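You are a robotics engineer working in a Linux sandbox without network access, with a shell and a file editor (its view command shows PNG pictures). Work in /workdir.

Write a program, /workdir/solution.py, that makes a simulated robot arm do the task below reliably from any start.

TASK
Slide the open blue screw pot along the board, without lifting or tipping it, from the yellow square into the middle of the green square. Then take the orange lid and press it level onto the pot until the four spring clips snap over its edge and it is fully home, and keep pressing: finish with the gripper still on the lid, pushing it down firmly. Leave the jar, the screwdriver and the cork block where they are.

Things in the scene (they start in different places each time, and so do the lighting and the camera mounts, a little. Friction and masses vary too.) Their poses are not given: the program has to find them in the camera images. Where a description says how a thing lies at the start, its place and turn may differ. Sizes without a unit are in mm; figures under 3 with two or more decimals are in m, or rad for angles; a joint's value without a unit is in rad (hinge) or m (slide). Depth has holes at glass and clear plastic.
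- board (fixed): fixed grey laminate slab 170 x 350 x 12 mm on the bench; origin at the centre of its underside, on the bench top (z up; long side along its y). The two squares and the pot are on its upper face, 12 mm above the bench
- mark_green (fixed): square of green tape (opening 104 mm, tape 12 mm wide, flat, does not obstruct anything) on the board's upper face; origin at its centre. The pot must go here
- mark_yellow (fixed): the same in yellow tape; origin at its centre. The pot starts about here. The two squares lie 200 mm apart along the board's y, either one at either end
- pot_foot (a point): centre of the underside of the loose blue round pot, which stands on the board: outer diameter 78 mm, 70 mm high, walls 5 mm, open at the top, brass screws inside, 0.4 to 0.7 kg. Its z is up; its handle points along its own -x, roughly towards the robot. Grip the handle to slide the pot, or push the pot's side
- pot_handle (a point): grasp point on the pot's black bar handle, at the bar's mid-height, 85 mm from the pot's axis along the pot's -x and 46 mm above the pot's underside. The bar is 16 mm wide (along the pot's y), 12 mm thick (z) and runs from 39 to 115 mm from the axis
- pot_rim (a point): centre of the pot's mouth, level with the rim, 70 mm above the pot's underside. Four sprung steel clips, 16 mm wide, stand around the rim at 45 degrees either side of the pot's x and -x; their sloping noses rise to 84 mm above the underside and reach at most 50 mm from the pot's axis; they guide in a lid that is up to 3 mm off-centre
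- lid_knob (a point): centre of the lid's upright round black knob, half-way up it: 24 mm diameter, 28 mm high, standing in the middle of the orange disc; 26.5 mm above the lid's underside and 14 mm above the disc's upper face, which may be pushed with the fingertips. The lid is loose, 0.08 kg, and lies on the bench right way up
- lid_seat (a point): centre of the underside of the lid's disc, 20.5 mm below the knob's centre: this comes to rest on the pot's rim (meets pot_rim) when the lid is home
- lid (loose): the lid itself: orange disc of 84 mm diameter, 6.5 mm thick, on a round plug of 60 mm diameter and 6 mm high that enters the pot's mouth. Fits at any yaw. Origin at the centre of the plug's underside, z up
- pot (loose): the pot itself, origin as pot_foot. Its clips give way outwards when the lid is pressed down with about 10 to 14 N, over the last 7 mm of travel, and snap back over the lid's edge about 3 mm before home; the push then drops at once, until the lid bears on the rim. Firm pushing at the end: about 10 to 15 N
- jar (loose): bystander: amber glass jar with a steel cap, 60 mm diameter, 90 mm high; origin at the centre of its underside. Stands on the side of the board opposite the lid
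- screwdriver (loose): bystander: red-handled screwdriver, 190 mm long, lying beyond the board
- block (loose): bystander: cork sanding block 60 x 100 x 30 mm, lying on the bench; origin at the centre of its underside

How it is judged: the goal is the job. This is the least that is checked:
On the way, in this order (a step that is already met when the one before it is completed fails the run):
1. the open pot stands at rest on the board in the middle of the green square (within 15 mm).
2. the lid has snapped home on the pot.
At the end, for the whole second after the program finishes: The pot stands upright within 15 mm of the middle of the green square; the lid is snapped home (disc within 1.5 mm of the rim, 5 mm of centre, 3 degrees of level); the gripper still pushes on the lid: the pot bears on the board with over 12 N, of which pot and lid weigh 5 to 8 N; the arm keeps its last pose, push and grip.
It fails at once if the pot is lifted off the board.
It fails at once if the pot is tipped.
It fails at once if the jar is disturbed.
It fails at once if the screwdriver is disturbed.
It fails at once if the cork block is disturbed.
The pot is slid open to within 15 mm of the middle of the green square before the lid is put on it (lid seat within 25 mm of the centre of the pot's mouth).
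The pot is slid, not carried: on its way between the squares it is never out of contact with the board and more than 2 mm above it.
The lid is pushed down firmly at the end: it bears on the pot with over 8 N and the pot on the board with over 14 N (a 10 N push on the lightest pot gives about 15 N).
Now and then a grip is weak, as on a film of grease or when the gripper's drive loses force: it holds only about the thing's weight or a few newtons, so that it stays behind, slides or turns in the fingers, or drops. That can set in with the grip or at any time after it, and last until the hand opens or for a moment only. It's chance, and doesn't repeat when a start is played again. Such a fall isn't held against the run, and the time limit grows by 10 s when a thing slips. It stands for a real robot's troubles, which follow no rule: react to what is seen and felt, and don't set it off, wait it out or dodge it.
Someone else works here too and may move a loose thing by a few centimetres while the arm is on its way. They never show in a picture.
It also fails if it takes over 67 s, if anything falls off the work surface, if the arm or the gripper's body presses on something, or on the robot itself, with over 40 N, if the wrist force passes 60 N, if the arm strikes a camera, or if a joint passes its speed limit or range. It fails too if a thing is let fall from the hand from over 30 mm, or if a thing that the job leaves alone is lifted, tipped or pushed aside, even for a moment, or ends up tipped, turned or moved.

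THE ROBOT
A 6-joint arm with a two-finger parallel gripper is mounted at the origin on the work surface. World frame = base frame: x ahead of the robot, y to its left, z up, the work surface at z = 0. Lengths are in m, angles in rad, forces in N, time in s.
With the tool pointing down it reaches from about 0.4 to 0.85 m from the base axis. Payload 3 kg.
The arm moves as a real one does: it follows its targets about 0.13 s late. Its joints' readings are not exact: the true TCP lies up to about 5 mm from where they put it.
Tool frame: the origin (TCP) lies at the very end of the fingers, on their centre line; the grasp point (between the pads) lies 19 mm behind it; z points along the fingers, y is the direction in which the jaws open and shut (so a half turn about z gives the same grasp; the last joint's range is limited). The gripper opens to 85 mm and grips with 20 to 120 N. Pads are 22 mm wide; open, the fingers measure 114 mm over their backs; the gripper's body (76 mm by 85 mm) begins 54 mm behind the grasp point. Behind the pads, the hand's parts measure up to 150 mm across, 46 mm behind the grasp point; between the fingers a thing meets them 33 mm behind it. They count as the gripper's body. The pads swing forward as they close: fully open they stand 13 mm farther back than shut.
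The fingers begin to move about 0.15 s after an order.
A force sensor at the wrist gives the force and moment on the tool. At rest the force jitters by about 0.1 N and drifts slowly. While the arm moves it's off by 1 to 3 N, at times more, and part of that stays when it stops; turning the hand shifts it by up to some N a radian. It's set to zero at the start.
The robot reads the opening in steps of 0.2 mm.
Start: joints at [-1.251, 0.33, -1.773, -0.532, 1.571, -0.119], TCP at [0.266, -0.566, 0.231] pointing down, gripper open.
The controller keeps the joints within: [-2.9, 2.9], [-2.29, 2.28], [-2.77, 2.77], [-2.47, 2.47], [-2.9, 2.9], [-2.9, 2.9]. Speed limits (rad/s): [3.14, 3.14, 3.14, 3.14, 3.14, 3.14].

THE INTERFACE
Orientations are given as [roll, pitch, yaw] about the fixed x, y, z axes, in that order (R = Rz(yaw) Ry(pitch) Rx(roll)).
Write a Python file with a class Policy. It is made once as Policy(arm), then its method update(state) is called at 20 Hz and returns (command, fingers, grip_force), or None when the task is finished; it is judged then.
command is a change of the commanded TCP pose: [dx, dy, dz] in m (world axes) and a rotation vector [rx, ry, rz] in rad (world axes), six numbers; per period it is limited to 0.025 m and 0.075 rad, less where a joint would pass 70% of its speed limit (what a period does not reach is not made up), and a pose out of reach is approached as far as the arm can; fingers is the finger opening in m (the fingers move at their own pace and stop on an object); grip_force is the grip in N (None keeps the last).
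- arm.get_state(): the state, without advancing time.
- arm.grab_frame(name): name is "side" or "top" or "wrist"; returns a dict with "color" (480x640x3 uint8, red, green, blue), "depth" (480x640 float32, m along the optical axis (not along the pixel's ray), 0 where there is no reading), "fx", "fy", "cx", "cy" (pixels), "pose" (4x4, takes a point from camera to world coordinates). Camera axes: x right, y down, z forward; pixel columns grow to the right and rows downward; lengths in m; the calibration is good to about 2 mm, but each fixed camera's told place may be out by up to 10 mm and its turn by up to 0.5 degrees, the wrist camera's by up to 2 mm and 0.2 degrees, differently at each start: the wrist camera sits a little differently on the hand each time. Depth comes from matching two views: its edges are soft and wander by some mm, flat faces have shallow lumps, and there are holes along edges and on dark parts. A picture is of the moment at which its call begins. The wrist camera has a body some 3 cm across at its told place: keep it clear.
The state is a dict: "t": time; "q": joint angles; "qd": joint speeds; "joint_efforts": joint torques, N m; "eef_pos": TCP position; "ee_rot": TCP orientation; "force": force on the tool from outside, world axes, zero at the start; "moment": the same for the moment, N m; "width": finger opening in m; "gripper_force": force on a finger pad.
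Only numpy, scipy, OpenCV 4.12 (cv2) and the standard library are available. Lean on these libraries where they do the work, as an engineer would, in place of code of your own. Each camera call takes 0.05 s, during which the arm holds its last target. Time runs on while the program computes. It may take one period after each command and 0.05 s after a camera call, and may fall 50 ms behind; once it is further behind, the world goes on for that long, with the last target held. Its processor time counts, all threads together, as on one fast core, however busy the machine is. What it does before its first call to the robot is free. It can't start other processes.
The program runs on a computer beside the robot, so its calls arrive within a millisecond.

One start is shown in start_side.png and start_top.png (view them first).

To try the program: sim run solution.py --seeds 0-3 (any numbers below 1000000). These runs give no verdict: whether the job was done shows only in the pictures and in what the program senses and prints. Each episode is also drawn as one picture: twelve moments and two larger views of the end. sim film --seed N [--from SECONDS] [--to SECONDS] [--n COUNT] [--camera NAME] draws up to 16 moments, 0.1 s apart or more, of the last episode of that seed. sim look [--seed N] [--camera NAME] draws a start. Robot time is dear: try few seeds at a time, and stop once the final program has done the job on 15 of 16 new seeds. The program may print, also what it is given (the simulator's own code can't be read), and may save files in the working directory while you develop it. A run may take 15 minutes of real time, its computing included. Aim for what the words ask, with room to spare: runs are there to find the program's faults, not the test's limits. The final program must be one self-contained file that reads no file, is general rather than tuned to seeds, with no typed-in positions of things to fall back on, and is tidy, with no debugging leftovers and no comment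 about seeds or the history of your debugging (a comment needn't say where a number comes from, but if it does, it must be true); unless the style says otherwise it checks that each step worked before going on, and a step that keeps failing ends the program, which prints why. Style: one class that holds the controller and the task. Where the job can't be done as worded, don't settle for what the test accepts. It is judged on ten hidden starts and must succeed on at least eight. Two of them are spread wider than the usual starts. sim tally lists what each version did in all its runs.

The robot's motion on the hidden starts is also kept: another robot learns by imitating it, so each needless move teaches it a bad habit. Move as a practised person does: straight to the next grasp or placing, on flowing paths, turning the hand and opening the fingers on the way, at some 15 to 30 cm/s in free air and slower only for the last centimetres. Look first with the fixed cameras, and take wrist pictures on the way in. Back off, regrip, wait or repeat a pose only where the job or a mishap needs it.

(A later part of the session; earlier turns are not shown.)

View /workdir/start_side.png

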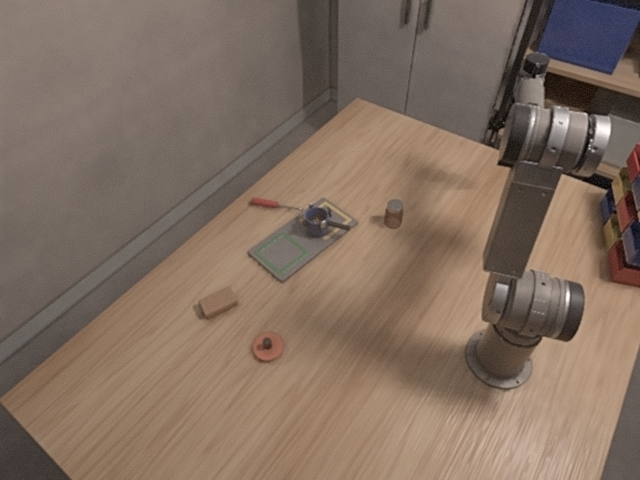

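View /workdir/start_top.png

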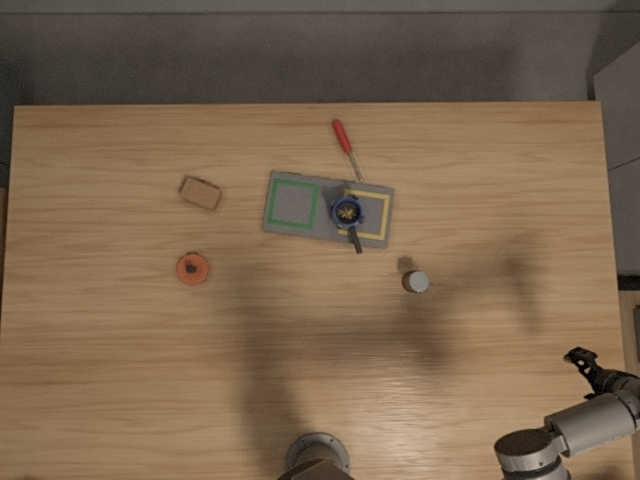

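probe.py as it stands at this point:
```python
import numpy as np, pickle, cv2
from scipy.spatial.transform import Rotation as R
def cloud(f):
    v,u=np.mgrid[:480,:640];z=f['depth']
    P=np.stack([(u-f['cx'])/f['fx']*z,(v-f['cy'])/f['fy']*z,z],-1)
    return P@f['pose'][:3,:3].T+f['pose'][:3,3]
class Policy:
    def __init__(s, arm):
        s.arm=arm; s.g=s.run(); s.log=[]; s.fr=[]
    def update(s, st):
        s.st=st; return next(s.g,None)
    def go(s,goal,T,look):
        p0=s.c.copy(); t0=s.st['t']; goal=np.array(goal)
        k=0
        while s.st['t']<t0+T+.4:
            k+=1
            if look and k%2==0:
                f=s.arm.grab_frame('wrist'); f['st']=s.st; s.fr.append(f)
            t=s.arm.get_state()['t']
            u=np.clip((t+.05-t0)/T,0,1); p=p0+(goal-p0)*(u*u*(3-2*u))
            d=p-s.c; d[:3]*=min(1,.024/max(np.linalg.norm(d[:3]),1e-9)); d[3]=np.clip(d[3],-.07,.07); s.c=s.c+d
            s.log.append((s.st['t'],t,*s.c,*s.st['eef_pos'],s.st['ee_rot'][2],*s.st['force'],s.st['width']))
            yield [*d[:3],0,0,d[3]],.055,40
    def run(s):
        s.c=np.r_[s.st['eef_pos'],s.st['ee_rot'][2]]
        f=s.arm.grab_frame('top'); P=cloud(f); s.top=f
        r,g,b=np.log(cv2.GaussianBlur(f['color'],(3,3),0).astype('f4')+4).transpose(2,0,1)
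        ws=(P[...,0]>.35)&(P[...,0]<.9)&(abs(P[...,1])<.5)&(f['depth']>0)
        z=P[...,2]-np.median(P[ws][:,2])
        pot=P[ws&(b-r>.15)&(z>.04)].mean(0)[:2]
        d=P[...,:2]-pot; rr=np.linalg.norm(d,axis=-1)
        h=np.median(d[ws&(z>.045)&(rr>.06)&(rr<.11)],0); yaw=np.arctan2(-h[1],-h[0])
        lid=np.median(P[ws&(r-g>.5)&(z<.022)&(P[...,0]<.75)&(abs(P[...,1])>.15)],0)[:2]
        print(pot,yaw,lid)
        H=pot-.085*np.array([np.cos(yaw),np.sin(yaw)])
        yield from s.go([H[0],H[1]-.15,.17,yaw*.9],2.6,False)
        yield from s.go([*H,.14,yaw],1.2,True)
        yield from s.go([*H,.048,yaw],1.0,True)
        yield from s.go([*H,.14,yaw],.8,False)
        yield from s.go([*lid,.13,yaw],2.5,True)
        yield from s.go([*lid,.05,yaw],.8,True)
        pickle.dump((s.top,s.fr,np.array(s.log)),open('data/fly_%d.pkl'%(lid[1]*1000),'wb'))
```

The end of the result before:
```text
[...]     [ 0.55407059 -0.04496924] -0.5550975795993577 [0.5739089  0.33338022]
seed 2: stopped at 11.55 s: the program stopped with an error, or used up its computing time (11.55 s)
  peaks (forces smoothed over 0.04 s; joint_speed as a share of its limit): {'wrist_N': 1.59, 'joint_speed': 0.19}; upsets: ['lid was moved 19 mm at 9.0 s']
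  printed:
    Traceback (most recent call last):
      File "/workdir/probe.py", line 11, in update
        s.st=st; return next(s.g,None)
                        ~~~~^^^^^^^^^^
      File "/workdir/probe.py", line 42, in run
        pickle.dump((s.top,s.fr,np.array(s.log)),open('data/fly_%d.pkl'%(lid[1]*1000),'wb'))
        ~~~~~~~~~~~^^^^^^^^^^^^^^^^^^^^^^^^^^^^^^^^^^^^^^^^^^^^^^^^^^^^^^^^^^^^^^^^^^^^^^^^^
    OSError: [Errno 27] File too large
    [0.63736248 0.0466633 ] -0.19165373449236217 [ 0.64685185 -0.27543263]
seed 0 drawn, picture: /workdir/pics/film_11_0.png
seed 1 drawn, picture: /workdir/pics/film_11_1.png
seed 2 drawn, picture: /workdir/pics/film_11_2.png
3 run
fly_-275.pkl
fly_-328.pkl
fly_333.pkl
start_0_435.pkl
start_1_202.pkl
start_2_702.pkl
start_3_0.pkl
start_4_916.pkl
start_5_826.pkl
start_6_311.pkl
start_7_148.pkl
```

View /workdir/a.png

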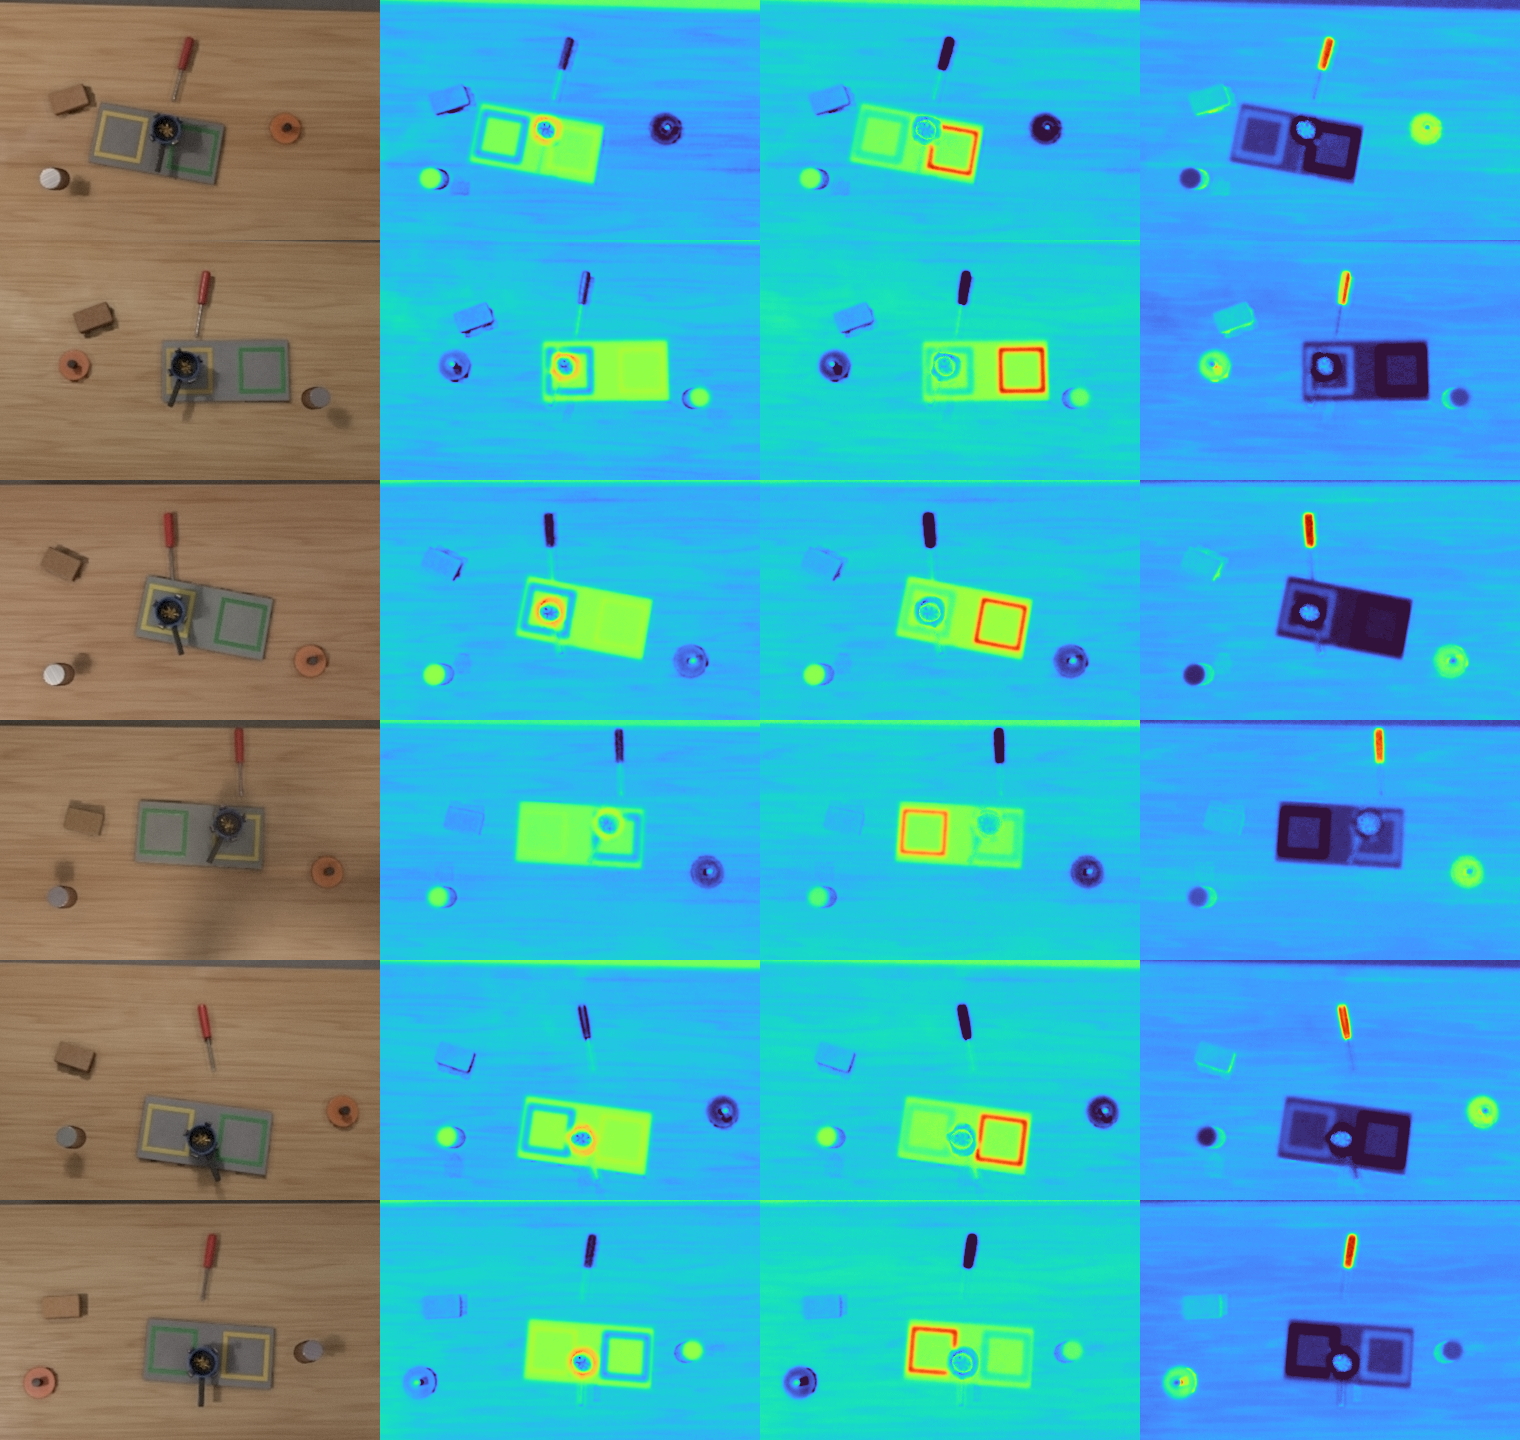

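```bash
cd /workdir; ls -la data/fly*; rm data/fly*; python3 - <<'E'
s=open('probe.py').read()
s=s[:s.index("        pickle.dump")]+"""        n='data/fly%d'%abs(lid[1]*1000)
        pickle.dump((s.top,np.array(s.log)),open(n+'.log','wb'))
        for i,f in enumerate(s.fr): pickle.dump(f,open(n+'_%03d.pkl'%i,'wb'))
"""
open('probe.py','w').write(s)
E
sim run probe.py --seeds 0-2; ls data | wc -l; df -h .
```

```text
-rw-r--r-- 1 agent agent 67108864 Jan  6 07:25 data/fly_-275.pkl
-rw-r--r-- 1 agent agent 67108864 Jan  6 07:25 data/fly_-328.pkl
-rw-r--r-- 1 agent agent 67108864 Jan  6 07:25 data/fly_333.pkl
seed 0: ran (12.92 s, 0.07 s of it while the program computed)
  peaks (forces smoothed over 0.04 s; joint_speed as a share of its limit): {'wrist_N': 1.59, 'joint_speed': 0.18}
  printed:
    [0.63510692 0.03343257] 0.21840239821432653 [ 0.50169054 -0.3285668 ]
seed 1: ran (12.85 s)
  peaks (forces smoothed over 0.04 s; joint_speed as a share of its limit): {'wrist_N': 1.48, 'joint_speed': 0.23}
  printed:
    [ 0.55407059 -0.04496924] -0.5550975795993577 [0.5739089  0.33338022]
seed 2: ran (12.85 s)
  peaks (forces smoothed over 0.04 s; joint_speed as a share of its limit): {'wrist_N': 1.59, 'joint_speed': 0.19}; upsets: ['lid was moved 19 mm at 9.0 s']
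  printed:
    [0.63736248 0.0466633 ] -0.19165373449236217 [ 0.64685185 -0.27543263]
seed 0 drawn, picture: /workdir/pics/film_14_0.png
seed 1 drawn, picture: /workdir/pics/film_14_1.png
seed 2 drawn, picture: /workdir/pics/film_14_2.png
3 run
155
Filesystem      Size  Used Avail Use% Mounted on
/dev/vda        252G  2.3G   79G   3% /
```

```bash
cd /workdir; cat > v3.py <<'E'
import pickle,glob,cv2,numpy as np,sys
np.set_printoptions(precision=4,suppress=True,linewidth=200)
from probe import cloud
top,L=pickle.load(open('data/fly333.log','rb'))
print(L[::3][:, [0,1,2,3,4,5,6,7,8,9,10,11,12,13]])
fs=sorted(glob.glob('data/fly333_*.pkl'));print(len(fs))
rows=[]
for i in (0,6,12,20,40,len(fs)-1):
    f=pickle.load(open(fs[i],'rb'));P=cloud(f)
    h=cv2.applyColorMap(np.clip((P[...,2]+.01)/.12*255,0,255).astype('u1'),cv2.COLORMAP_TURBO); h[f['depth']==0]=0
    rows.append(np.vstack([f['color'][...,::-1],h]))
cv2.imwrite('a.png',np.vstack([np.hstack(rows[:3]),np.hstack(rows[3:])]))
E
python3 v3.py
```

View /workdir/a.png

```text
[[ 0.      0.05    0.2664 -0.5638  0.2305 -1.1293  0.2654 -0.5656  0.2307 -1.132   0.      0.      0.      0.0854]
 [ 0.2     0.2     0.2711 -0.5548  0.2292 -1.1156  0.2654 -0.5653  0.2307 -1.132   0.0808 -0.5678  0.3429  0.0854]
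 [ 0.35    0.35    0.2792 -0.5391  0.2269 -1.0917  0.2687 -0.5573  0.2293 -1.1228 -0.4415 -0.257   0.5476  0.0663]
 [ 0.5     0.5     0.2904 -0.5177  0.2237 -1.0591  0.2772 -0.5422  0.2275 -1.0984 -0.0336  0.4609  0.6239  0.055 ]
 [ 0.65    0.65    0.3041 -0.4915  0.2199 -1.0192  0.2884 -0.5216  0.2247 -1.0663  0.0785  0.0216 -0.7102  0.055 ]
 [ 0.8     0.8     0.3197 -0.4614  0.2155 -0.9734  0.3017 -0.4963  0.221  -1.0278 -0.0617 -0.4154  0.1969  0.055 ]
 [ 0.95    0.95    0.3369 -0.4285  0.2107 -0.9233  0.317  -0.467   0.2168 -0.9812  0.4049  0.0958 -0.0377  0.055 ]
 [ 1.1     1.1     0.355  -0.3937  0.2056 -0.8703  0.334  -0.4347  0.212  -0.9267 -0.7303  0.288  -0.0307  0.055 ]
 [ 1.25    1.25    0.3736 -0.3579  0.2004 -0.8158  0.3519 -0.4004  0.2071 -0.8749  0.5163  0.4     0.148   0.055 ]
 [ 1.4     1.4     0.3923 -0.3221  0.1951 -0.7613  0.3705 -0.3648  0.2019 -0.8208  1.1481  0.9517 -0.2609  0.055 ]
 [ 1.55    1.55    0.4104 -0.2873  0.19   -0.7083  0.3891 -0.3291  0.1967 -0.7664  0.6391  1.1872  0.1863  0.055 ]
 [ 1.7     1.7     0.4276 -0.2543  0.1852 -0.6582  0.4073 -0.2942  0.1916 -0.7131 -0.0029  0.4496 -0.3938  0.055 ]
 [ 1.85    1.85    0.4432 -0.2243  0.1808 -0.6124  0.4246 -0.261   0.1876 -0.6626  1.3217  1.5153  1.6925  0.055 ]
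 [ 2.      2.      0.4569 -0.1981  0.177  -0.5725  0.4411 -0.2309  0.1863 -0.6161  0.9397  1.3657 -0.2074  0.055 ]
 [ 2.15    2.15    0.468  -0.1766  0.1739 -0.5399  0.455  -0.204   0.1828 -0.5752  1.1013  2.4024 -0.3121  0.055 ]
 [ 2.3     2.3     0.4762 -0.161   0.1716 -0.516   0.4661 -0.1814  0.179  -0.5412  1.9252  1.8775  0.1289  0.055 ]
 [ 2.45    2.45    0.4809 -0.152   0.1703 -0.5023  0.4731 -0.1636  0.1733 -0.5179  1.0279  1.1506  0.1465  0.055 ]
 [ 2.6     2.6     0.4818 -0.1502  0.17   -0.4996  0.4781 -0.1532  0.1701 -0.5036  0.9719  1.9156 -0.0931  0.055 ]
 [ 2.75    2.75    0.4818 -0.1502  0.17   -0.4996  0.4808 -0.1504  0.1701 -0.4993  1.1312  1.3779  0.1055  0.055 ]
 [ 2.9     2.9     0.4818 -0.1502  0.17   -0.4996  0.4815 -0.1502  0.1703 -0.4992  0.8718  1.4294 -0.1963  0.055 ]
 [ 3.05    3.1     0.4818 -0.1437  0.1687 -0.502   0.4817 -0.1503  0.1704 -0.4994  0.8597  1.2824 -0.0429  0.055 ]
 [ 3.3     3.3     0.4818 -0.1193  0.1638 -0.511   0.485  -0.1437  0.1718 -0.5029  0.9291  0.1807  0.581   0.055 ]
 [ 3.5     3.55    0.4818 -0.0752  0.155  -0.5273  0.4833 -0.1184  0.1643 -0.5112  0.4934  0.6883 -0.2508  0.055 ]
 [ 3.75    3.75    0.4818 -0.0391  0.1478 -0.5407  0.4837 -0.0745  0.1573 -0.5273  1.9489  0.8903  0.0358  0.055 ]
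 [ 3.95    4.      0.4818 -0.0066  0.1413 -0.5527  0.4837 -0.0394  0.1503 -0.54    0.0076  0.7256 -1.5482  0.055 ]
 [ 4.2     4.2     0.4818 -0.0002  0.14   -0.5551  0.4831 -0.0074  0.1434 -0.5518  0.8336  1.373  -0.0646  0.055 ]
 [ 4.4     4.45    0.4818 -0.0002  0.14   -0.5551  0.4823 -0.0008  0.1412 -0.5544  0.7689  1.3331  0.2132  0.055 ]
 [ 4.65    4.65    0.4818 -0.0002  0.1393 -0.5551  0.482  -0.0004  0.1407 -0.5551  0.877   0.9477  0.0776  0.055 ]
 [ 4.85    4.9     0.4818 -0.0002  0.1201 -0.5551  0.4821 -0.0004  0.1389 -0.5551  1.2788  1.375   0.7306  0.055 ]
 [ 5.1     5.1     0.4818 -0.0002  0.094  -0.5551  0.482  -0.0004  0.1193 -0.5551  0.7445  1.7836  0.3514  0.055 ]
 [ 5.3     5.35    0.4818 -0.0002  0.0624 -0.5551  0.4821 -0.0005  0.0939 -0.5551  0.7784  0.6822  0.6727  0.055 ]
 [ 5.55    5.55    0.4818 -0.0002  0.0487 -0.5551  0.4819 -0.0004  0.063  -0.5551  1.3151  1.155   0.2114  0.055 ]
 [ 5.75    5.8     0.4818 -0.0002  0.048  -0.5551  0.4817 -0.0004  0.0502 -0.5552  0.9883  1.8088 -0.427   0.055 ]
 [ 6.      6.      0.4818 -0.0002  0.048  -0.5551  0.4819 -0.0004  0.0486 -0.5552  0.5623  1.0147  0.1345  0.055 ]
 [ 6.2     6.2     0.4818 -0.0002  0.052  -0.5551  0.4819 -0.0004  0.0486 -0.5551  0.8925  1.3837  0.235   0.055 ]
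 [ 6.35    6.35    0.4818 -0.0002  0.0693 -0.5551  0.4821 -0.0004  0.0508 -0.5551  0.6688  0.9657 -0.9435  0.055 ]
 [ 6.5     6.5     0.4818 -0.0002  0.094  -0.5551  0.4805 -0.0002  0.0646 -0.5551  1.2862  0.7994 -0.6852  0.055 ]
 [ 6.65    6.65    0.4818 -0.0002  0.1187 -0.5551  0.4778  0.0002  0.0854 -0.5552  0.7309  0.7161 -0.3007  0.055 ]
 [ 6.8     6.8     0.4818 -0.0002  0.136  -0.5551  0.4781  0.0002  0.1095 -0.5551  0.3992  1.7168 -0.9676  0.055 ]
 [ 6.95    6.95    0.4818 -0.0002  0.14   -0.5551  0.4782  0.0002  0.1278 -0.5552  0.2757  1.513   0.6218  0.055 ]
 [ 7.1     7.1     0.4818 -0.0002  0.14   -0.5551  0.4792  0.      0.1358 -0.5551  0.7675  1.2866  0.171   0.055 ]
 [ 7.25    7.25    0.4818 -0.0002  0.14   -0.5551  0.4805 -0.0002  0.1386 -0.5552  0.7413  1.1264 -0.02    0.055 ]
 [ 7.4     7.4     0.4819  0.0002  0.14   -0.5551  0.4813 -0.0003  0.1397 -0.5551  0.974   1.0905 -0.0088  0.055 ]
 [ 7.6     7.65    0.4855  0.0131  0.1396 -0.5551  0.4821  0.0006  0.1405 -0.5556  0.7629  0.9008 -0.1797  0.055 ]
 [ 7.85    7.85    0.4914  0.0345  0.139  -0.5551  0.4868  0.0139  0.1431 -0.5553  0.2346  1.1142  0.1222  0.055 ]
 [ 8.05    8.1     0.5017  0.0719  0.1378 -0.5551  0.4923  0.0355  0.1407 -0.5547  0.098   1.4505 -0.577   0.055 ]
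 [ 8.3     8.3     0.5116  0.1077  0.1368 -0.5551  0.5025  0.0731  0.139  -0.5548  0.0497  1.3152  0.7171  0.055 ]
 [ 8.5     8.55    0.5251  0.1566  0.1353 -0.5551  0.5124  0.1085  0.1378 -0.5546  0.9386  0.5684 -0.3325  0.055 ]
 [ 8.75    8.75    0.5361  0.1965  0.1341 -0.5551  0.5258  0.1576  0.1363 -0.5546  1.0971  0.5577  0.0682  0.055 ]
 [ 8.95    9.      0.5492  0.2439  0.1327 -0.5551  0.5367  0.1969  0.1351 -0.5546  0.2901  0.6623 -0.4729  0.055 ]
 [ 9.2     9.2     0.5585  0.2775  0.1317 -0.5551  0.5496  0.2447  0.1337 -0.5544  1.1973  1.0351  0.4896  0.055 ]
 [ 9.4     9.45    0.5676  0.3105  0.1307 -0.5551  0.5588  0.2775  0.1328 -0.5546  0.9866  0.1436 -0.6079  0.055 ]
 [ 9.65    9.65    0.5722  0.3273  0.1302 -0.5551  0.5675  0.3107  0.1316 -0.5544  1.0123  0.773  -0.0678  0.055 ]
 [ 9.85    9.9     0.5739  0.3334  0.13   -0.5551  0.5721  0.3268  0.1309 -0.5546  0.8354  1.1982  0.3302  0.055 ]
 [10.1    10.1     0.5739  0.3334  0.13   -0.5551  0.5739  0.333   0.1306 -0.555   0.9041  1.3246 -0.2091  0.055 ]
 [10.3    10.3     0.5739  0.3334  0.1291 -0.5551  0.574   0.3331  0.1306 -0.5552  0.8798  1.1607  0.016   0.055 ]
 [10.5    10.55    0.5739  0.3334  0.1047 -0.5551  0.5734  0.3329  0.1276 -0.5551  0.9444  0.9307  0.1986  0.055 ]
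 [10.75   10.75    0.5739  0.3334  0.0753 -0.5551  0.5758  0.3339  0.1054 -0.5551  0.8179  1.4847 -0.2191  0.055 ]
 [10.95   11.      0.5739  0.3334  0.0509 -0.5551  0.5757  0.3339  0.0771 -0.5551  1.4018  1.891   1.3474  0.055 ]
 [11.2    11.2     0.5739  0.3334  0.05   -0.5551  0.5747  0.3334  0.0532 -0.5551  0.8904  1.2841 -0.2369  0.055 ]
 [11.4    11.45    0.5739  0.3334  0.05   -0.5551  0.5744  0.3333  0.051  -0.5552  1.0509  1.1719  0.1139  0.055 ]]
48
```

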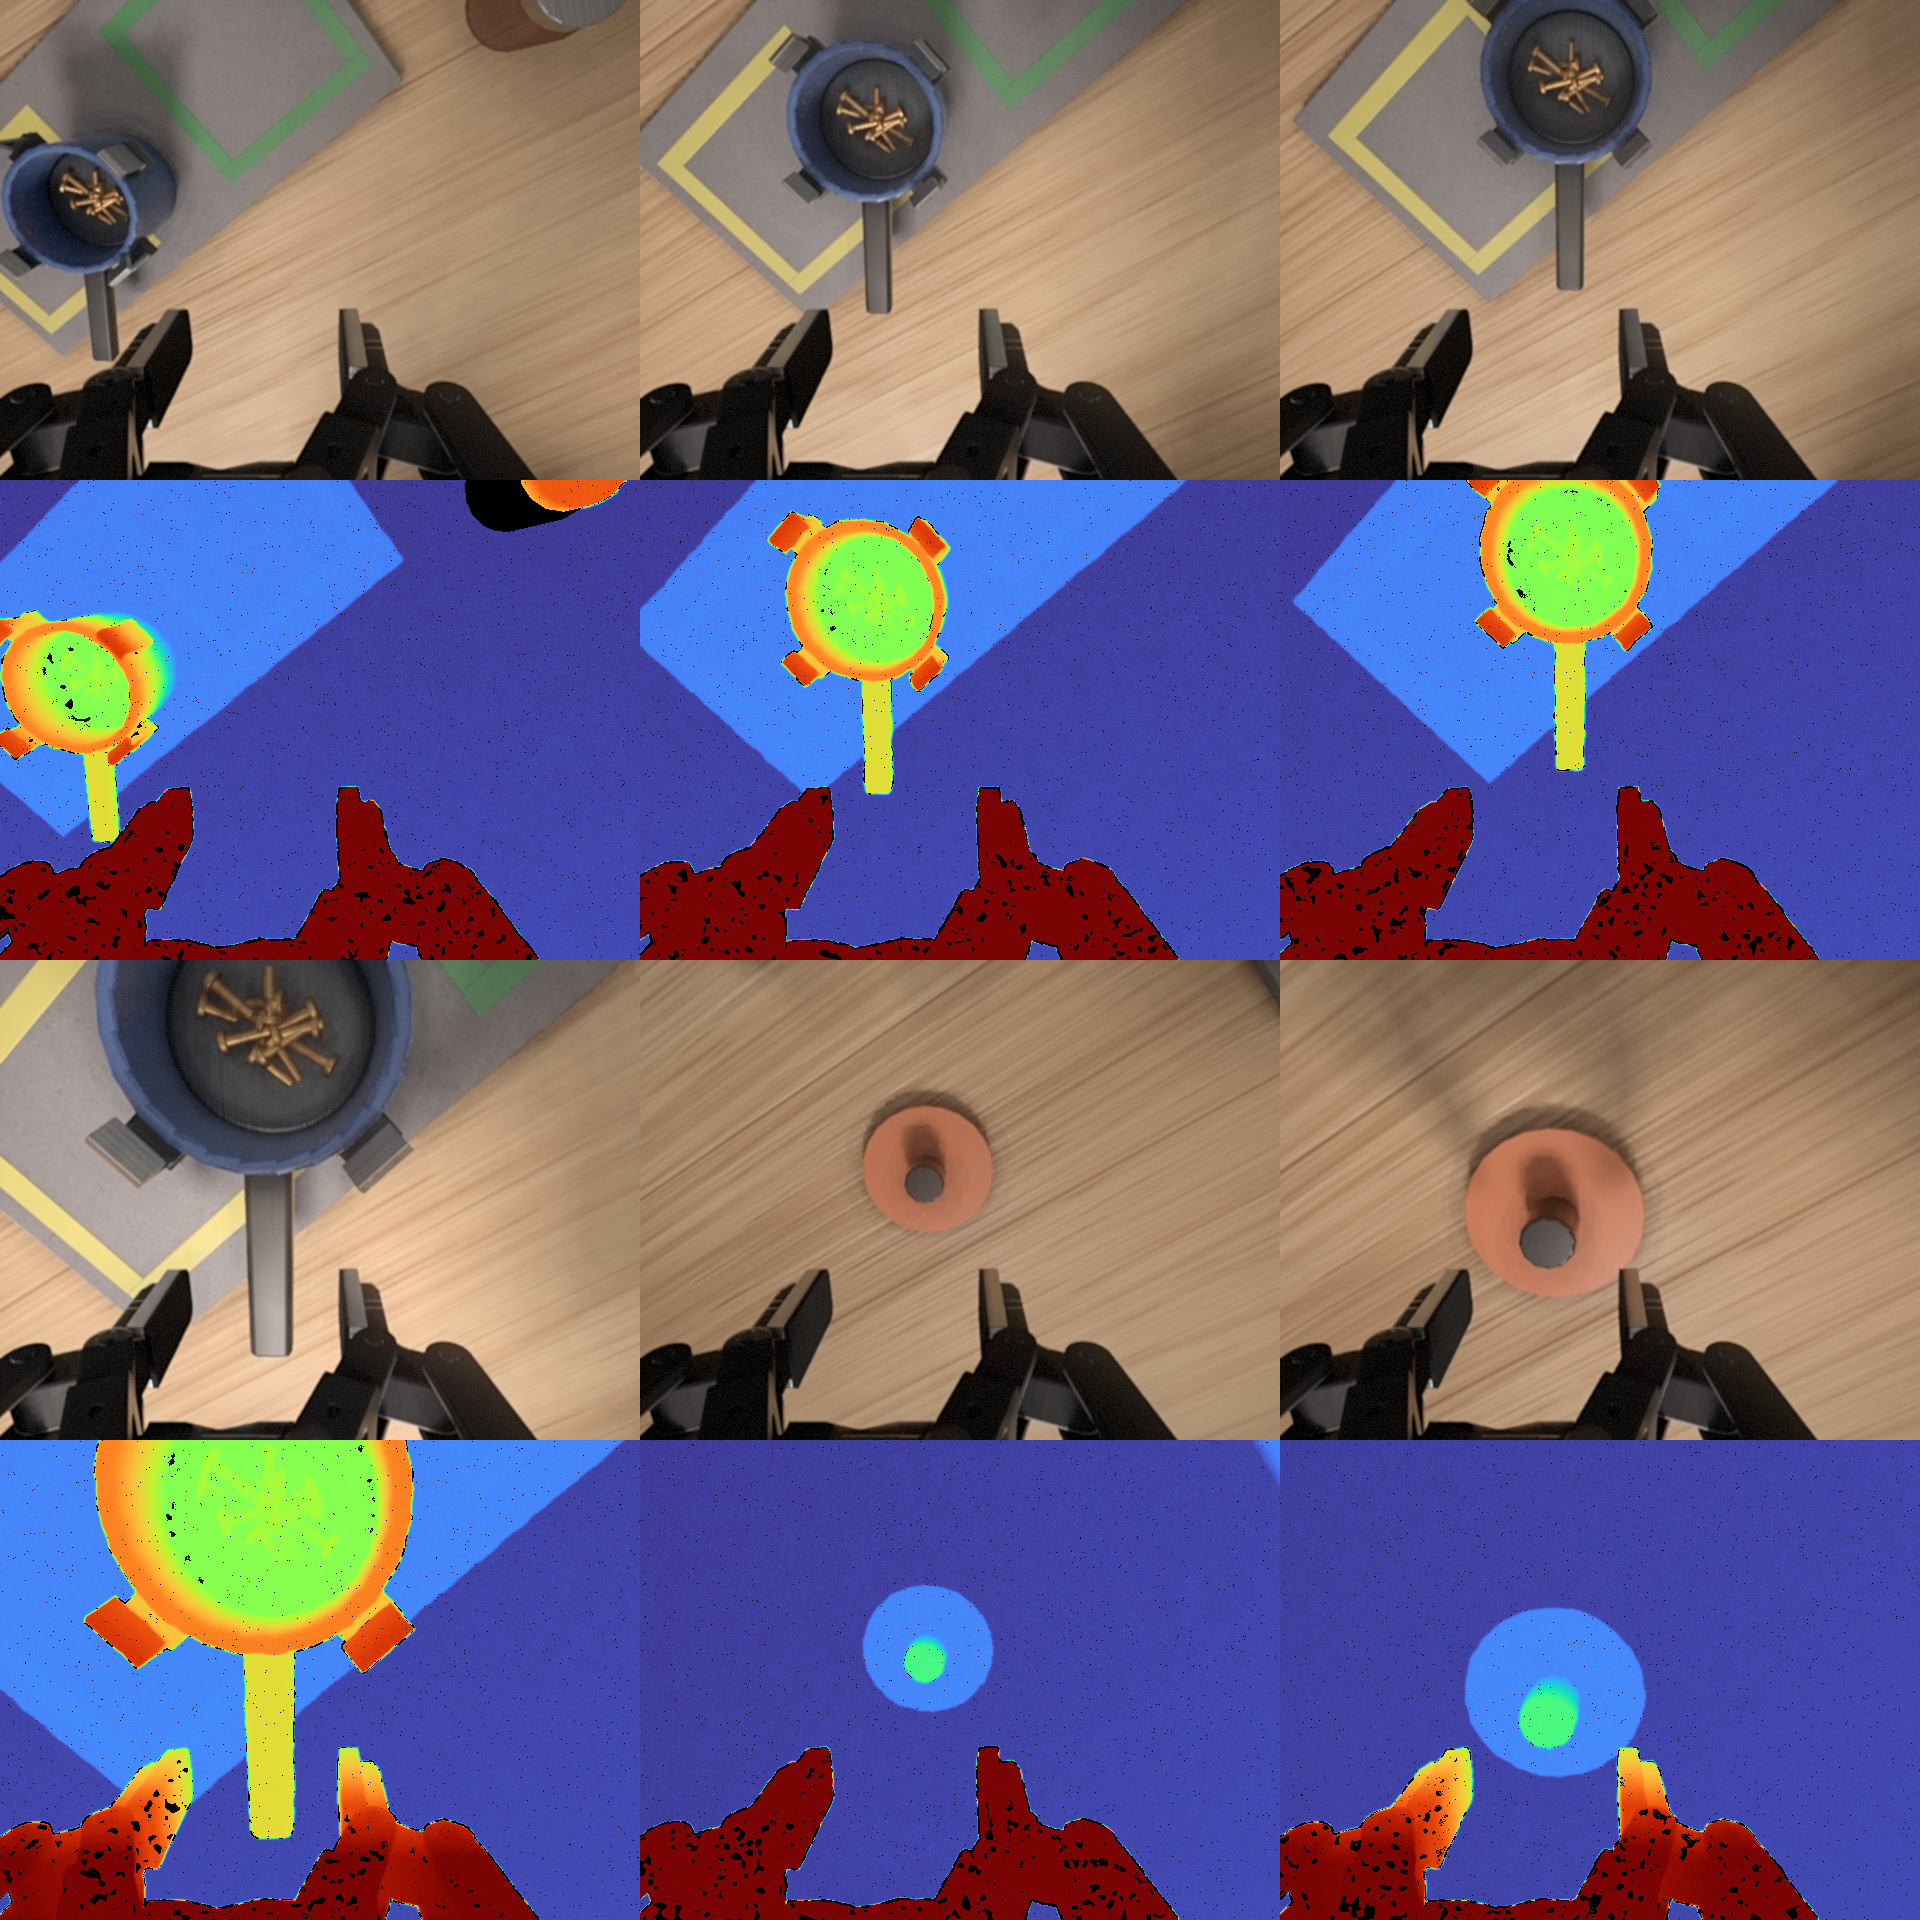

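```bash
cd /workdir; cat > v4.py <<'E'
import pickle,glob,cv2,numpy as np,sys,time
np.set_printoptions(precision=1,suppress=True,linewidth=200)
from probe import cloud
from scipy.optimize import least_squares
def circ(p,r,c):
    s=least_squares(lambda c:np.linalg.norm(p-c,axis=1)-r,c,loss='soft_l1',f_scale=.002); return s.x,np.std(s.fun)
for n in ('328','333','275'):
  print(n)
  for fn in sorted(glob.glob('data/fly%s_*.pkl'%n))[::2]:
    f=pickle.load(open(fn,'rb'));P=cloud(f)[::2,::2];ok=f['depth'][::2,::2]>0
    r,g,b=np.log(cv2.GaussianBlur(f['color'],(3,3),0)[::2,::2].astype('f4')+4).transpose(2,0,1)
    wood=ok&(abs(P[...,2])<.007)&(r-b>.3)
    W=P[wood];co=np.linalg.lstsq(np.c_[W[:,:2]-W[:,:2].mean(0),np.ones(len(W))],W[:,2],rcond=None)[0]
    fl=co[2]; z=P[...,2]-fl
    out=[fn[-7:-4],f['st']['eef_pos']*1e3,'floor',co*1e3,'rg %.2f'%np.median((r-g)[wood])]
    m=ok&(b-r>.2)&(abs(z-.082)<.003)
    if m.sum()>50:
        p=P[m]; c,s=circ(p[:,:2],.0365,p[:,:2].mean(0)); out+=['pot',c*1e3,'%.1f %.1f %.1f'%(s*1e3,np.median(z[m])*1e3,1e3*np.linalg.norm(p[:,:2]-c,axis=1).mean()),m.sum()]
        d=P[...,:2]-c; rr=np.linalg.norm(d,axis=-1); h=ok&(abs(z-.064)<.003)&(rr>.055)&(rr<.11)
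        if h.sum(): out+=['%.1f'%np.degrees(np.median(np.arctan2(-d[h][:,1],-d[h][:,0])))]
    m=ok&(r-g>.38)&(abs(z-.0125)<.004)
    if m.sum()>300:
        p=P[m];c=p[:,:2].mean(0); k=ok&(abs(z-.0405)<.003)&(np.linalg.norm(P[...,:2]-c,axis=-1)<.025)
        H=cv2.convexHull(p[:,:2].astype('f4'))[:,0]; c2,s=circ(H,.042,c)
        out+=['lid',c2*1e3,P[k].mean(0)*1e3,'%.1f'%(1e3*np.median(z[m])),np.percentile((r-g)[m],[10,50,90])*100,np.percentile((g-b)[m],[10,50,90])*100]
    print(*out)
E
python3 v4.py 2>/dev/null
```

```text
328
000 [ 552.1 -135.2  170.5] floor [-7.9  4.6 -2.7] rg 0.22 pot [620.4  38.6] 1.5 81.8 36.4 337 15.7 lid [ 490.8 -337.4] [ 492.8 -335.2   37.1] 12.0 [43.1 46.8 48.8] [31. 35. 37.]
002 [ 555.2 -123.4  170.9] floor [-8.   4.5 -2.7] rg 0.22 pot [620.6  38.8] 1.4 81.8 36.3 383 15.9 lid [ 490.8 -336.9] [ 492.1 -334.8   37.2] 12.0 [43.2 47.  49. ] [31.5 35.4 37.1]
004 [553.4 -77.6 160.1] floor [-7.9  3.9 -2.4] rg 0.22 pot [619.6  37.8] 1.2 81.5 35.9 1029 15.2 lid [ 490.1 -336.8] [ 491.9 -335.2   37.2] 11.7 [45.  48.  49.9] [33.1 36.7 39. ]
006 [553.  -23.9 148.9] floor [-7.8  3.3 -2.2] rg 0.22 pot [619.   37.8] 1.2 81.1 36.0 1091 15.2 lid [ 491.7 -337.6] [nan nan nan] 11.6 [45.7 48.6 49.5] [33.3 37.6 39. ]
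008 [552.4  10.9 141.6] floor [-7.8  3.  -2. ] rg 0.22 pot [618.7  37.9] 1.2 80.9 35.9 1101 15.0
010 [552.3  14.8 140.6] floor [-7.7  2.9 -2. ] rg 0.22 pot [618.6  38. ] 1.2 81.0 35.9 1113 14.9
012 [552.4  14.8 138.9] floor [-7.8  3.  -2. ] rg 0.22 pot [618.6  37.9] 1.2 81.0 35.9 1132 14.8
014 [552.4  14.8 113.6] floor [-7.8  2.9 -1.8] rg 0.22 pot [618.8  37.8] 1.2 81.0 35.8 1497 15.0
016 [552.3  14.7  74.3] floor [-7.8  2.9 -1.5] rg 0.21 pot [619.   37.7] 1.3 81.0 35.8 2539 14.9
018 [552.1  14.8  50.1] floor [-7.4  2.7 -1.2] rg 0.21 pot [619.1  37.6] 1.3 80.9 35.7 3388 15.0
020 [552.2  14.8  48.6] floor [-7.5  2.7 -1.2] rg 0.21 pot [619.1  37.6] 1.3 80.9 35.7 3433 14.9
022 [552.   14.8 140.3] floor [-7.9  2.9 -2. ] rg 0.22 pot [618.6  38. ] 1.2 81.0 35.9 1127 14.9
024 [551.   -2.6 141.2] floor [-7.9  3.2 -2.1] rg 0.22 pot [618.8  37.8] 1.2 81.0 35.9 1129 15.0
026 [543.9 -43.9 139. ] floor [-7.9  3.6 -2.1] rg 0.22 pot [619.7  37.7] 1.2 81.2 36.0 1004 15.1 lid [ 492.2 -337.3] [nan nan nan] 11.5 [46.4 48.8 50.2] [34.1 37.9 40. ]
028 [536.2 -97.5 138.7] floor [-8.   4.2 -2.3] rg 0.22 pot [620.7  38.3] 1.4 81.6 36.5 389 15.6 lid [ 490.3 -337.3] [ 492.2 -335.2   37.2] 11.7 [45.3 48.2 50.2] [33.2 36.9 39.1]
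030 [ 524.6 -156.6  136.7] floor [-8.   4.8 -2.5] rg 0.23 lid [ 491.4 -337.2] [ 492.8 -335.4   37.2] 11.8 [43.4 46.9 48.9] [31.3 35.  37. ]
032 [ 517.6 -217.8  136.6] floor [-7.8  5.6 -2.6] rg 0.23 lid [ 491.8 -337.2] [ 494.  -335.4   37.4] 12.2 [42.2 45.4 47.4] [29.8 32.8 34.9]
034 [ 510.1 -271.1  133.8] floor [-7.6  6.2 -2.7] rg 0.23 lid [ 492.5 -336.7] [ 494.5 -335.4   37.5] 12.5 [41.6 44.8 46.5] [28.2 31.6 33.8]
036 [ 504.4 -310.4  131.4] floor [-7.4  6.6 -2.7] rg 0.23 lid [ 493.2 -336.4] [ 495.1 -336.    37.7] 12.6 [41.9 44.9 46.3] [28.5 31.8 33.6]
038 [ 501.9 -327.7  130.6] floor [-7.4  6.7 -2.7] rg 0.23 lid [ 493.1 -336.3] [ 495.3 -335.8   37.8] 12.7 [42.3 45.2 46.5] [29.3 32.4 34. ]
040 [ 501.8 -328.7  130.6] floor [-7.4  6.8 -2.7] rg 0.23 lid [ 493.  -336.2] [ 495.2 -335.8   37.9] 12.7 [42.4 45.3 46.4] [29.3 32.4 34. ]
042 [ 503.9 -330.5  118.6] floor [-7.3  6.8 -2.6] rg 0.23 lid [ 493.  -336.3] [ 495.7 -335.8   38.1] 12.8 [42.6 45.4 46.7] [29.6 32.6 34.3]
044 [ 503.7 -330.4   77.3] floor [-7.5  6.9 -2.4] rg 0.23 lid [ 493.2 -336.4] [ 495.9 -336.1   38.3] 12.8 [43.6 45.8 47.1] [30.4 33.3 35.2]
046 [ 502.5 -329.3   52. ] floor [-7.6  6.9 -2.2] rg 0.23 lid [ 493.2 -336.7] [ 496.1 -336.3   38.4] 12.8 [44.1 46.2 47.5] [30.4 33.6 35.7]
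333
000 [ 481.7 -150.3  170.4] floor [-5.9  3.6 -1.9] rg 0.19 pot [558.5 -50.5] 1.5 81.1 36.2 728 -32.7
002 [ 484.7 -138.8  170.2] floor [-5.7  3.5 -1.9] rg 0.19 pot [558.3 -50.5] 1.4 81.1 36.1 713 -33.1
004 [483.4 -93.1 160.1] floor [-5.8  3.  -1.8] rg 0.19 pot [557.8 -50.5] 1.3 80.9 36.0 857 -33.1
006 [483.7 -39.4 150.3] floor [-5.8  2.3 -1.8] rg 0.19 pot [557.4 -50.5] 1.2 80.9 35.9 959 -33.0
008 [482.8  -4.4 142.5] floor [-5.7  1.8 -1.7] rg 0.20 pot [557.1 -50.4] 1.2 80.8 35.7 1098 -33.2
010 [482.1  -0.4 140.8] floor [-5.8  1.8 -1.7] rg 0.20 pot [557.2 -50.5] 1.2 80.8 35.8 1008 -32.9
012 [482.1  -0.4 138.9] floor [-5.7  1.7 -1.7] rg 0.20 pot [557.3 -50.5] 1.2 80.8 35.8 1017 -32.8
014 [482.1  -0.4 113.6] floor [-5.7  1.8 -1.6] rg 0.19 pot [557.6 -50.7] 1.2 80.9 35.9 1196 -32.9
016 [482.   -0.4  74.4] floor [-5.7  1.9 -1.3] rg 0.19 pot [558.1 -50.9] 1.3 81.0 36.0 1808 -32.9
018 [481.7  -0.4  50.2] floor [-5.7  1.9 -1.2] rg 0.19 pot [558.3 -51. ] 1.4 81.0 36.1 2498 -33.1
020 [481.9  -0.4  48.7] floor [-5.7  2.  -1.2] rg 0.19 pot [558.4 -51. ] 1.4 81.0 36.1 2571 -33.1
022 [482.1   0.6 140.5] floor [-5.7  1.8 -1.7] rg 0.20 pot [557.3 -50.5] 1.2 80.8 35.8 968 -33.3
024 [487.9  18.5 142.5] floor [-5.7  1.5 -1.8] rg 0.20 pot [557.3 -50.5] 1.2 80.9 35.8 895 -33.2
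026 [498.   56.8 139.6] floor [-5.7  1.  -1.8] rg 0.20 pot [557.4 -50.3] 1.3 81.1 36.1 773 -33.2
028 [512.4 108.5 137.8] floor [-5.5  0.5 -1.8] rg 0.20 pot [557.3 -50.2] 1.3 81.2 36.4 676 -33.4 lid [586.7 330.2] [nan nan nan] 11.9 [47.1 49.3 50.9] [30.2 32.6 34.4]
030 [528.6 167.1 136.1] floor [-5.4 -0.  -1.9] rg 0.21 pot [536.6  17.5] 1.3 81.5 36.5 76 12.2 lid [585.8 330.9] [586.4 328.2  37.8] 11.9 [46.3 49.4 52.1] [30.  32.3 34.4]
032 [544.7 225.8 134.3] floor [-4.9 -0.7 -1.9] rg 0.21 lid [585.5 330.9] [585.9 328.4  38. ] 12.0 [45.  48.4 50.5] [28.8 31.  32.9]
034 [558.8 277.5 132.8] floor [-4.7 -1.2 -1.9] rg 0.21 lid [585.1 330.6] [585.6 328.7  38. ] 12.1 [43.8 47.2 49.2] [26.8 29.7 31.7]
036 [568.9 315.5 131.4] floor [-4.6 -1.4 -1.9] rg 0.21 lid [585.3 330.7] [586.  328.9  38.1] 12.2 [42.6 46.2 48.6] [25.5 29.1 31.2]
038 [573.6 332.2 130.6] floor [-4.5 -1.4 -1.9] rg 0.21 lid [584.9 330.7] [585.8 329.2  38.2] 12.2 [42.1 45.8 48.8] [25.  28.8 31.6]
040 [574.  333.1 130.6] floor [-4.5 -1.5 -1.9] rg 0.21 lid [585.3 330.6] [585.9 329.3  38.2] 12.2 [42.1 45.8 48.7] [25.  28.8 31.6]
042 [576.3 334.2 118.9] floor [-4.6 -1.3 -1.9] rg 0.21 lid [585.4 330.6] [586.  329.4  38.3] 12.3 [41.7 45.7 48.8] [24.6 28.5 31.6]
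044 [575.7 333.9  77.1] floor [-4.6 -1.3 -1.7] rg 0.21 lid [586.3 330.8] [586.2 329.3  38.4] 12.3 [40.5 45.8 49.7] [22.7 28.5 32.1]
046 [574.5 333.3  51.9] floor [-4.6 -1.3 -1.7] rg 0.22 lid [585.8 331. ] [586.4 329.2  38.5] 12.3 [40.  46.2 50.2] [22.  29.  32.3]
275
000 [553.9 -87.4 170.5] floor [-6.   0.  -2.6] rg 0.23 pot [627.  51.] 1.0 80.9 36.3 163 -10.5 lid [ 640.5 -279.9] [ 641.1 -278.4   36.8] 11.6 [45.8 48.2 50.1] [33.3 35.8 37.5]
002 [557.2 -75.4 171.3] floor [-6.   0.  -2.7] rg 0.23 pot [626.6  51.1] 1.1 80.8 36.0 240 -10.6 lid [ 640.2 -279.4] [ 641.1 -278.3   36.8] 11.6 [46.4 48.4 50.1] [33.8 35.9 37.6]
004 [555.5 -29.9 160.4] floor [-5.9 -0.4 -2.6] rg 0.22 pot [625.7  51.1] 1.0 80.7 35.7 574 -10.9 lid [ 640.  -281.4] [nan nan nan] 11.7 [46.6 48.2 49.8] [34.4 36.2 38.3]
006 [555.1  23.9 149.2] floor [-5.8 -1.  -2.4] rg 0.22 pot [625.2  51.6] 1.1 80.8 35.8 851 -10.7
008 [554.1  58.7 141.5] floor [-5.5 -1.5 -2.2] rg 0.22 pot [625.   51.8] 1.2 80.7 35.8 1011 -10.8
010 [553.8  62.6 140.4] floor [-5.6 -1.6 -2.2] rg 0.22 pot [625.   51.8] 1.2 80.7 35.7 1045 -10.9
012 [554.7  62.6 139.4] floor [-5.5 -1.5 -2.2] rg 0.22 pot [624.9  51.8] 1.2 80.8 35.8 1060 -10.8
014 [554.6  62.6 113.9] floor [-5.1 -1.5 -2.1] rg 0.22 pot [625.   51.9] 1.2 80.7 35.7 1371 -10.7
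016 [554.5  62.5  74.6] floor [-4.2 -1.2 -1.7] rg 0.21 pot [625.1  51.8] 1.2 80.6 35.7 2268 -10.7
018 [554.   62.6  50.2] floor [-4.4 -1.1 -1.5] rg 0.21 pot [625.4  51.9] 1.3 80.6 35.6 2832 -10.9
020 [554.1  62.6  48.7] floor [-4.3 -1.1 -1.5] rg 0.21 pot [625.4  51.9] 1.2 80.6 35.6 2900 -11.0
022 [554.   62.6 140.4] floor [-5.6 -1.5 -2.2] rg 0.22 pot [624.9  51.8] 1.2 80.7 35.8 1061 -10.8
024 [560.   45.8 143.6] floor [-5.9 -1.2 -2.4] rg 0.22 pot [625.2  51.6] 1.2 80.8 35.8 923 -10.8
026 [570.3   5.  139.7] floor [-6.3 -0.8 -2.5] rg 0.22 pot [625.6  51.4] 1.1 81.0 35.7 807 -9.4
028 [584.7 -47.8 137.6] floor [-6.2 -0.3 -2.6] rg 0.23 pot [626.2  51.2] 1.2 80.9 35.8 556 -11.3 lid [ 640.3 -279.7] [nan nan nan] 12.0 [44.4 47.8 49.3] [33.3 35.8 37.5]
030 [ 601.  -107.2  135.7] floor [-6.2  0.3 -2.7] rg 0.23 pot [628.2  51.5] 1.1 81.3 36.5 250 -10.9 lid [ 641.3 -280. ] [ 642.1 -277.8   37.2] 12.0 [45.3 47.6 49.1] [32.7 34.8 36.7]
032 [ 617.3 -166.6  133.9] floor [-6.3  0.7 -2.7] rg 0.24 lid [ 658.8 -288.5] [ 659.5 -286.8   37.1] 12.0 [44.9 47.1 48.8] [31.7 33.8 35.8]
034 [ 631.6 -219.1  132.4] floor [-6.4  1.1 -2.8] rg 0.24 lid [ 658.8 -287.7] [ 660.3 -287.1   37.5] 12.1 [44.1 46.8 48.2] [30.5 33.5 34.6]
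036 [ 641.9 -257.6  131.2] floor [-6.4  1.5 -2.8] rg 0.24 lid [ 659.3 -287.2] [ 661.2 -287.4   37.3] 12.2 [44.3 47.2 48.7] [31.  34.1 35.4]
038 [ 646.6 -274.7  130.5] floor [-6.4  1.7 -2.8] rg 0.24 lid [ 659.6 -286.9] [ 661.3 -287.5   37.4] 12.3 [44.2 47.3 48.9] [31.5 34.1 35.7]
040 [ 647.  -275.6  130.6] floor [-6.4  1.7 -2.8] rg 0.24 lid [ 659.5 -286.9] [ 661.4 -287.5   37.4] 12.3 [44.3 47.3 48.9] [31.5 34.1 35.5]
042 [ 649.  -276.8  119.1] floor [-6.4  1.8 -2.8] rg 0.24 lid [ 659.6 -286.9] [ 661.7 -287.2   37.4] 12.3 [44.7 47.2 48.8] [31.5 34.1 35.7]
044 [ 648.2 -276.4   76.9] floor [-6.5  1.7 -2.7] rg 0.24 lid [ 659.5 -287. ] [ 661.9 -287.2   37.6] 12.4 [44.7 47.2 48.8] [31.5 34.  35.7]
046 [ 647.2 -275.8   51.7] floor [-6.4  1.4 -2.6] rg 0.24 lid [ 659.8 -286.9] [ 662.1 -287.3   37.6] 12.4 [45.4 47.3 49. ] [31.7 34.1 35.8]
```

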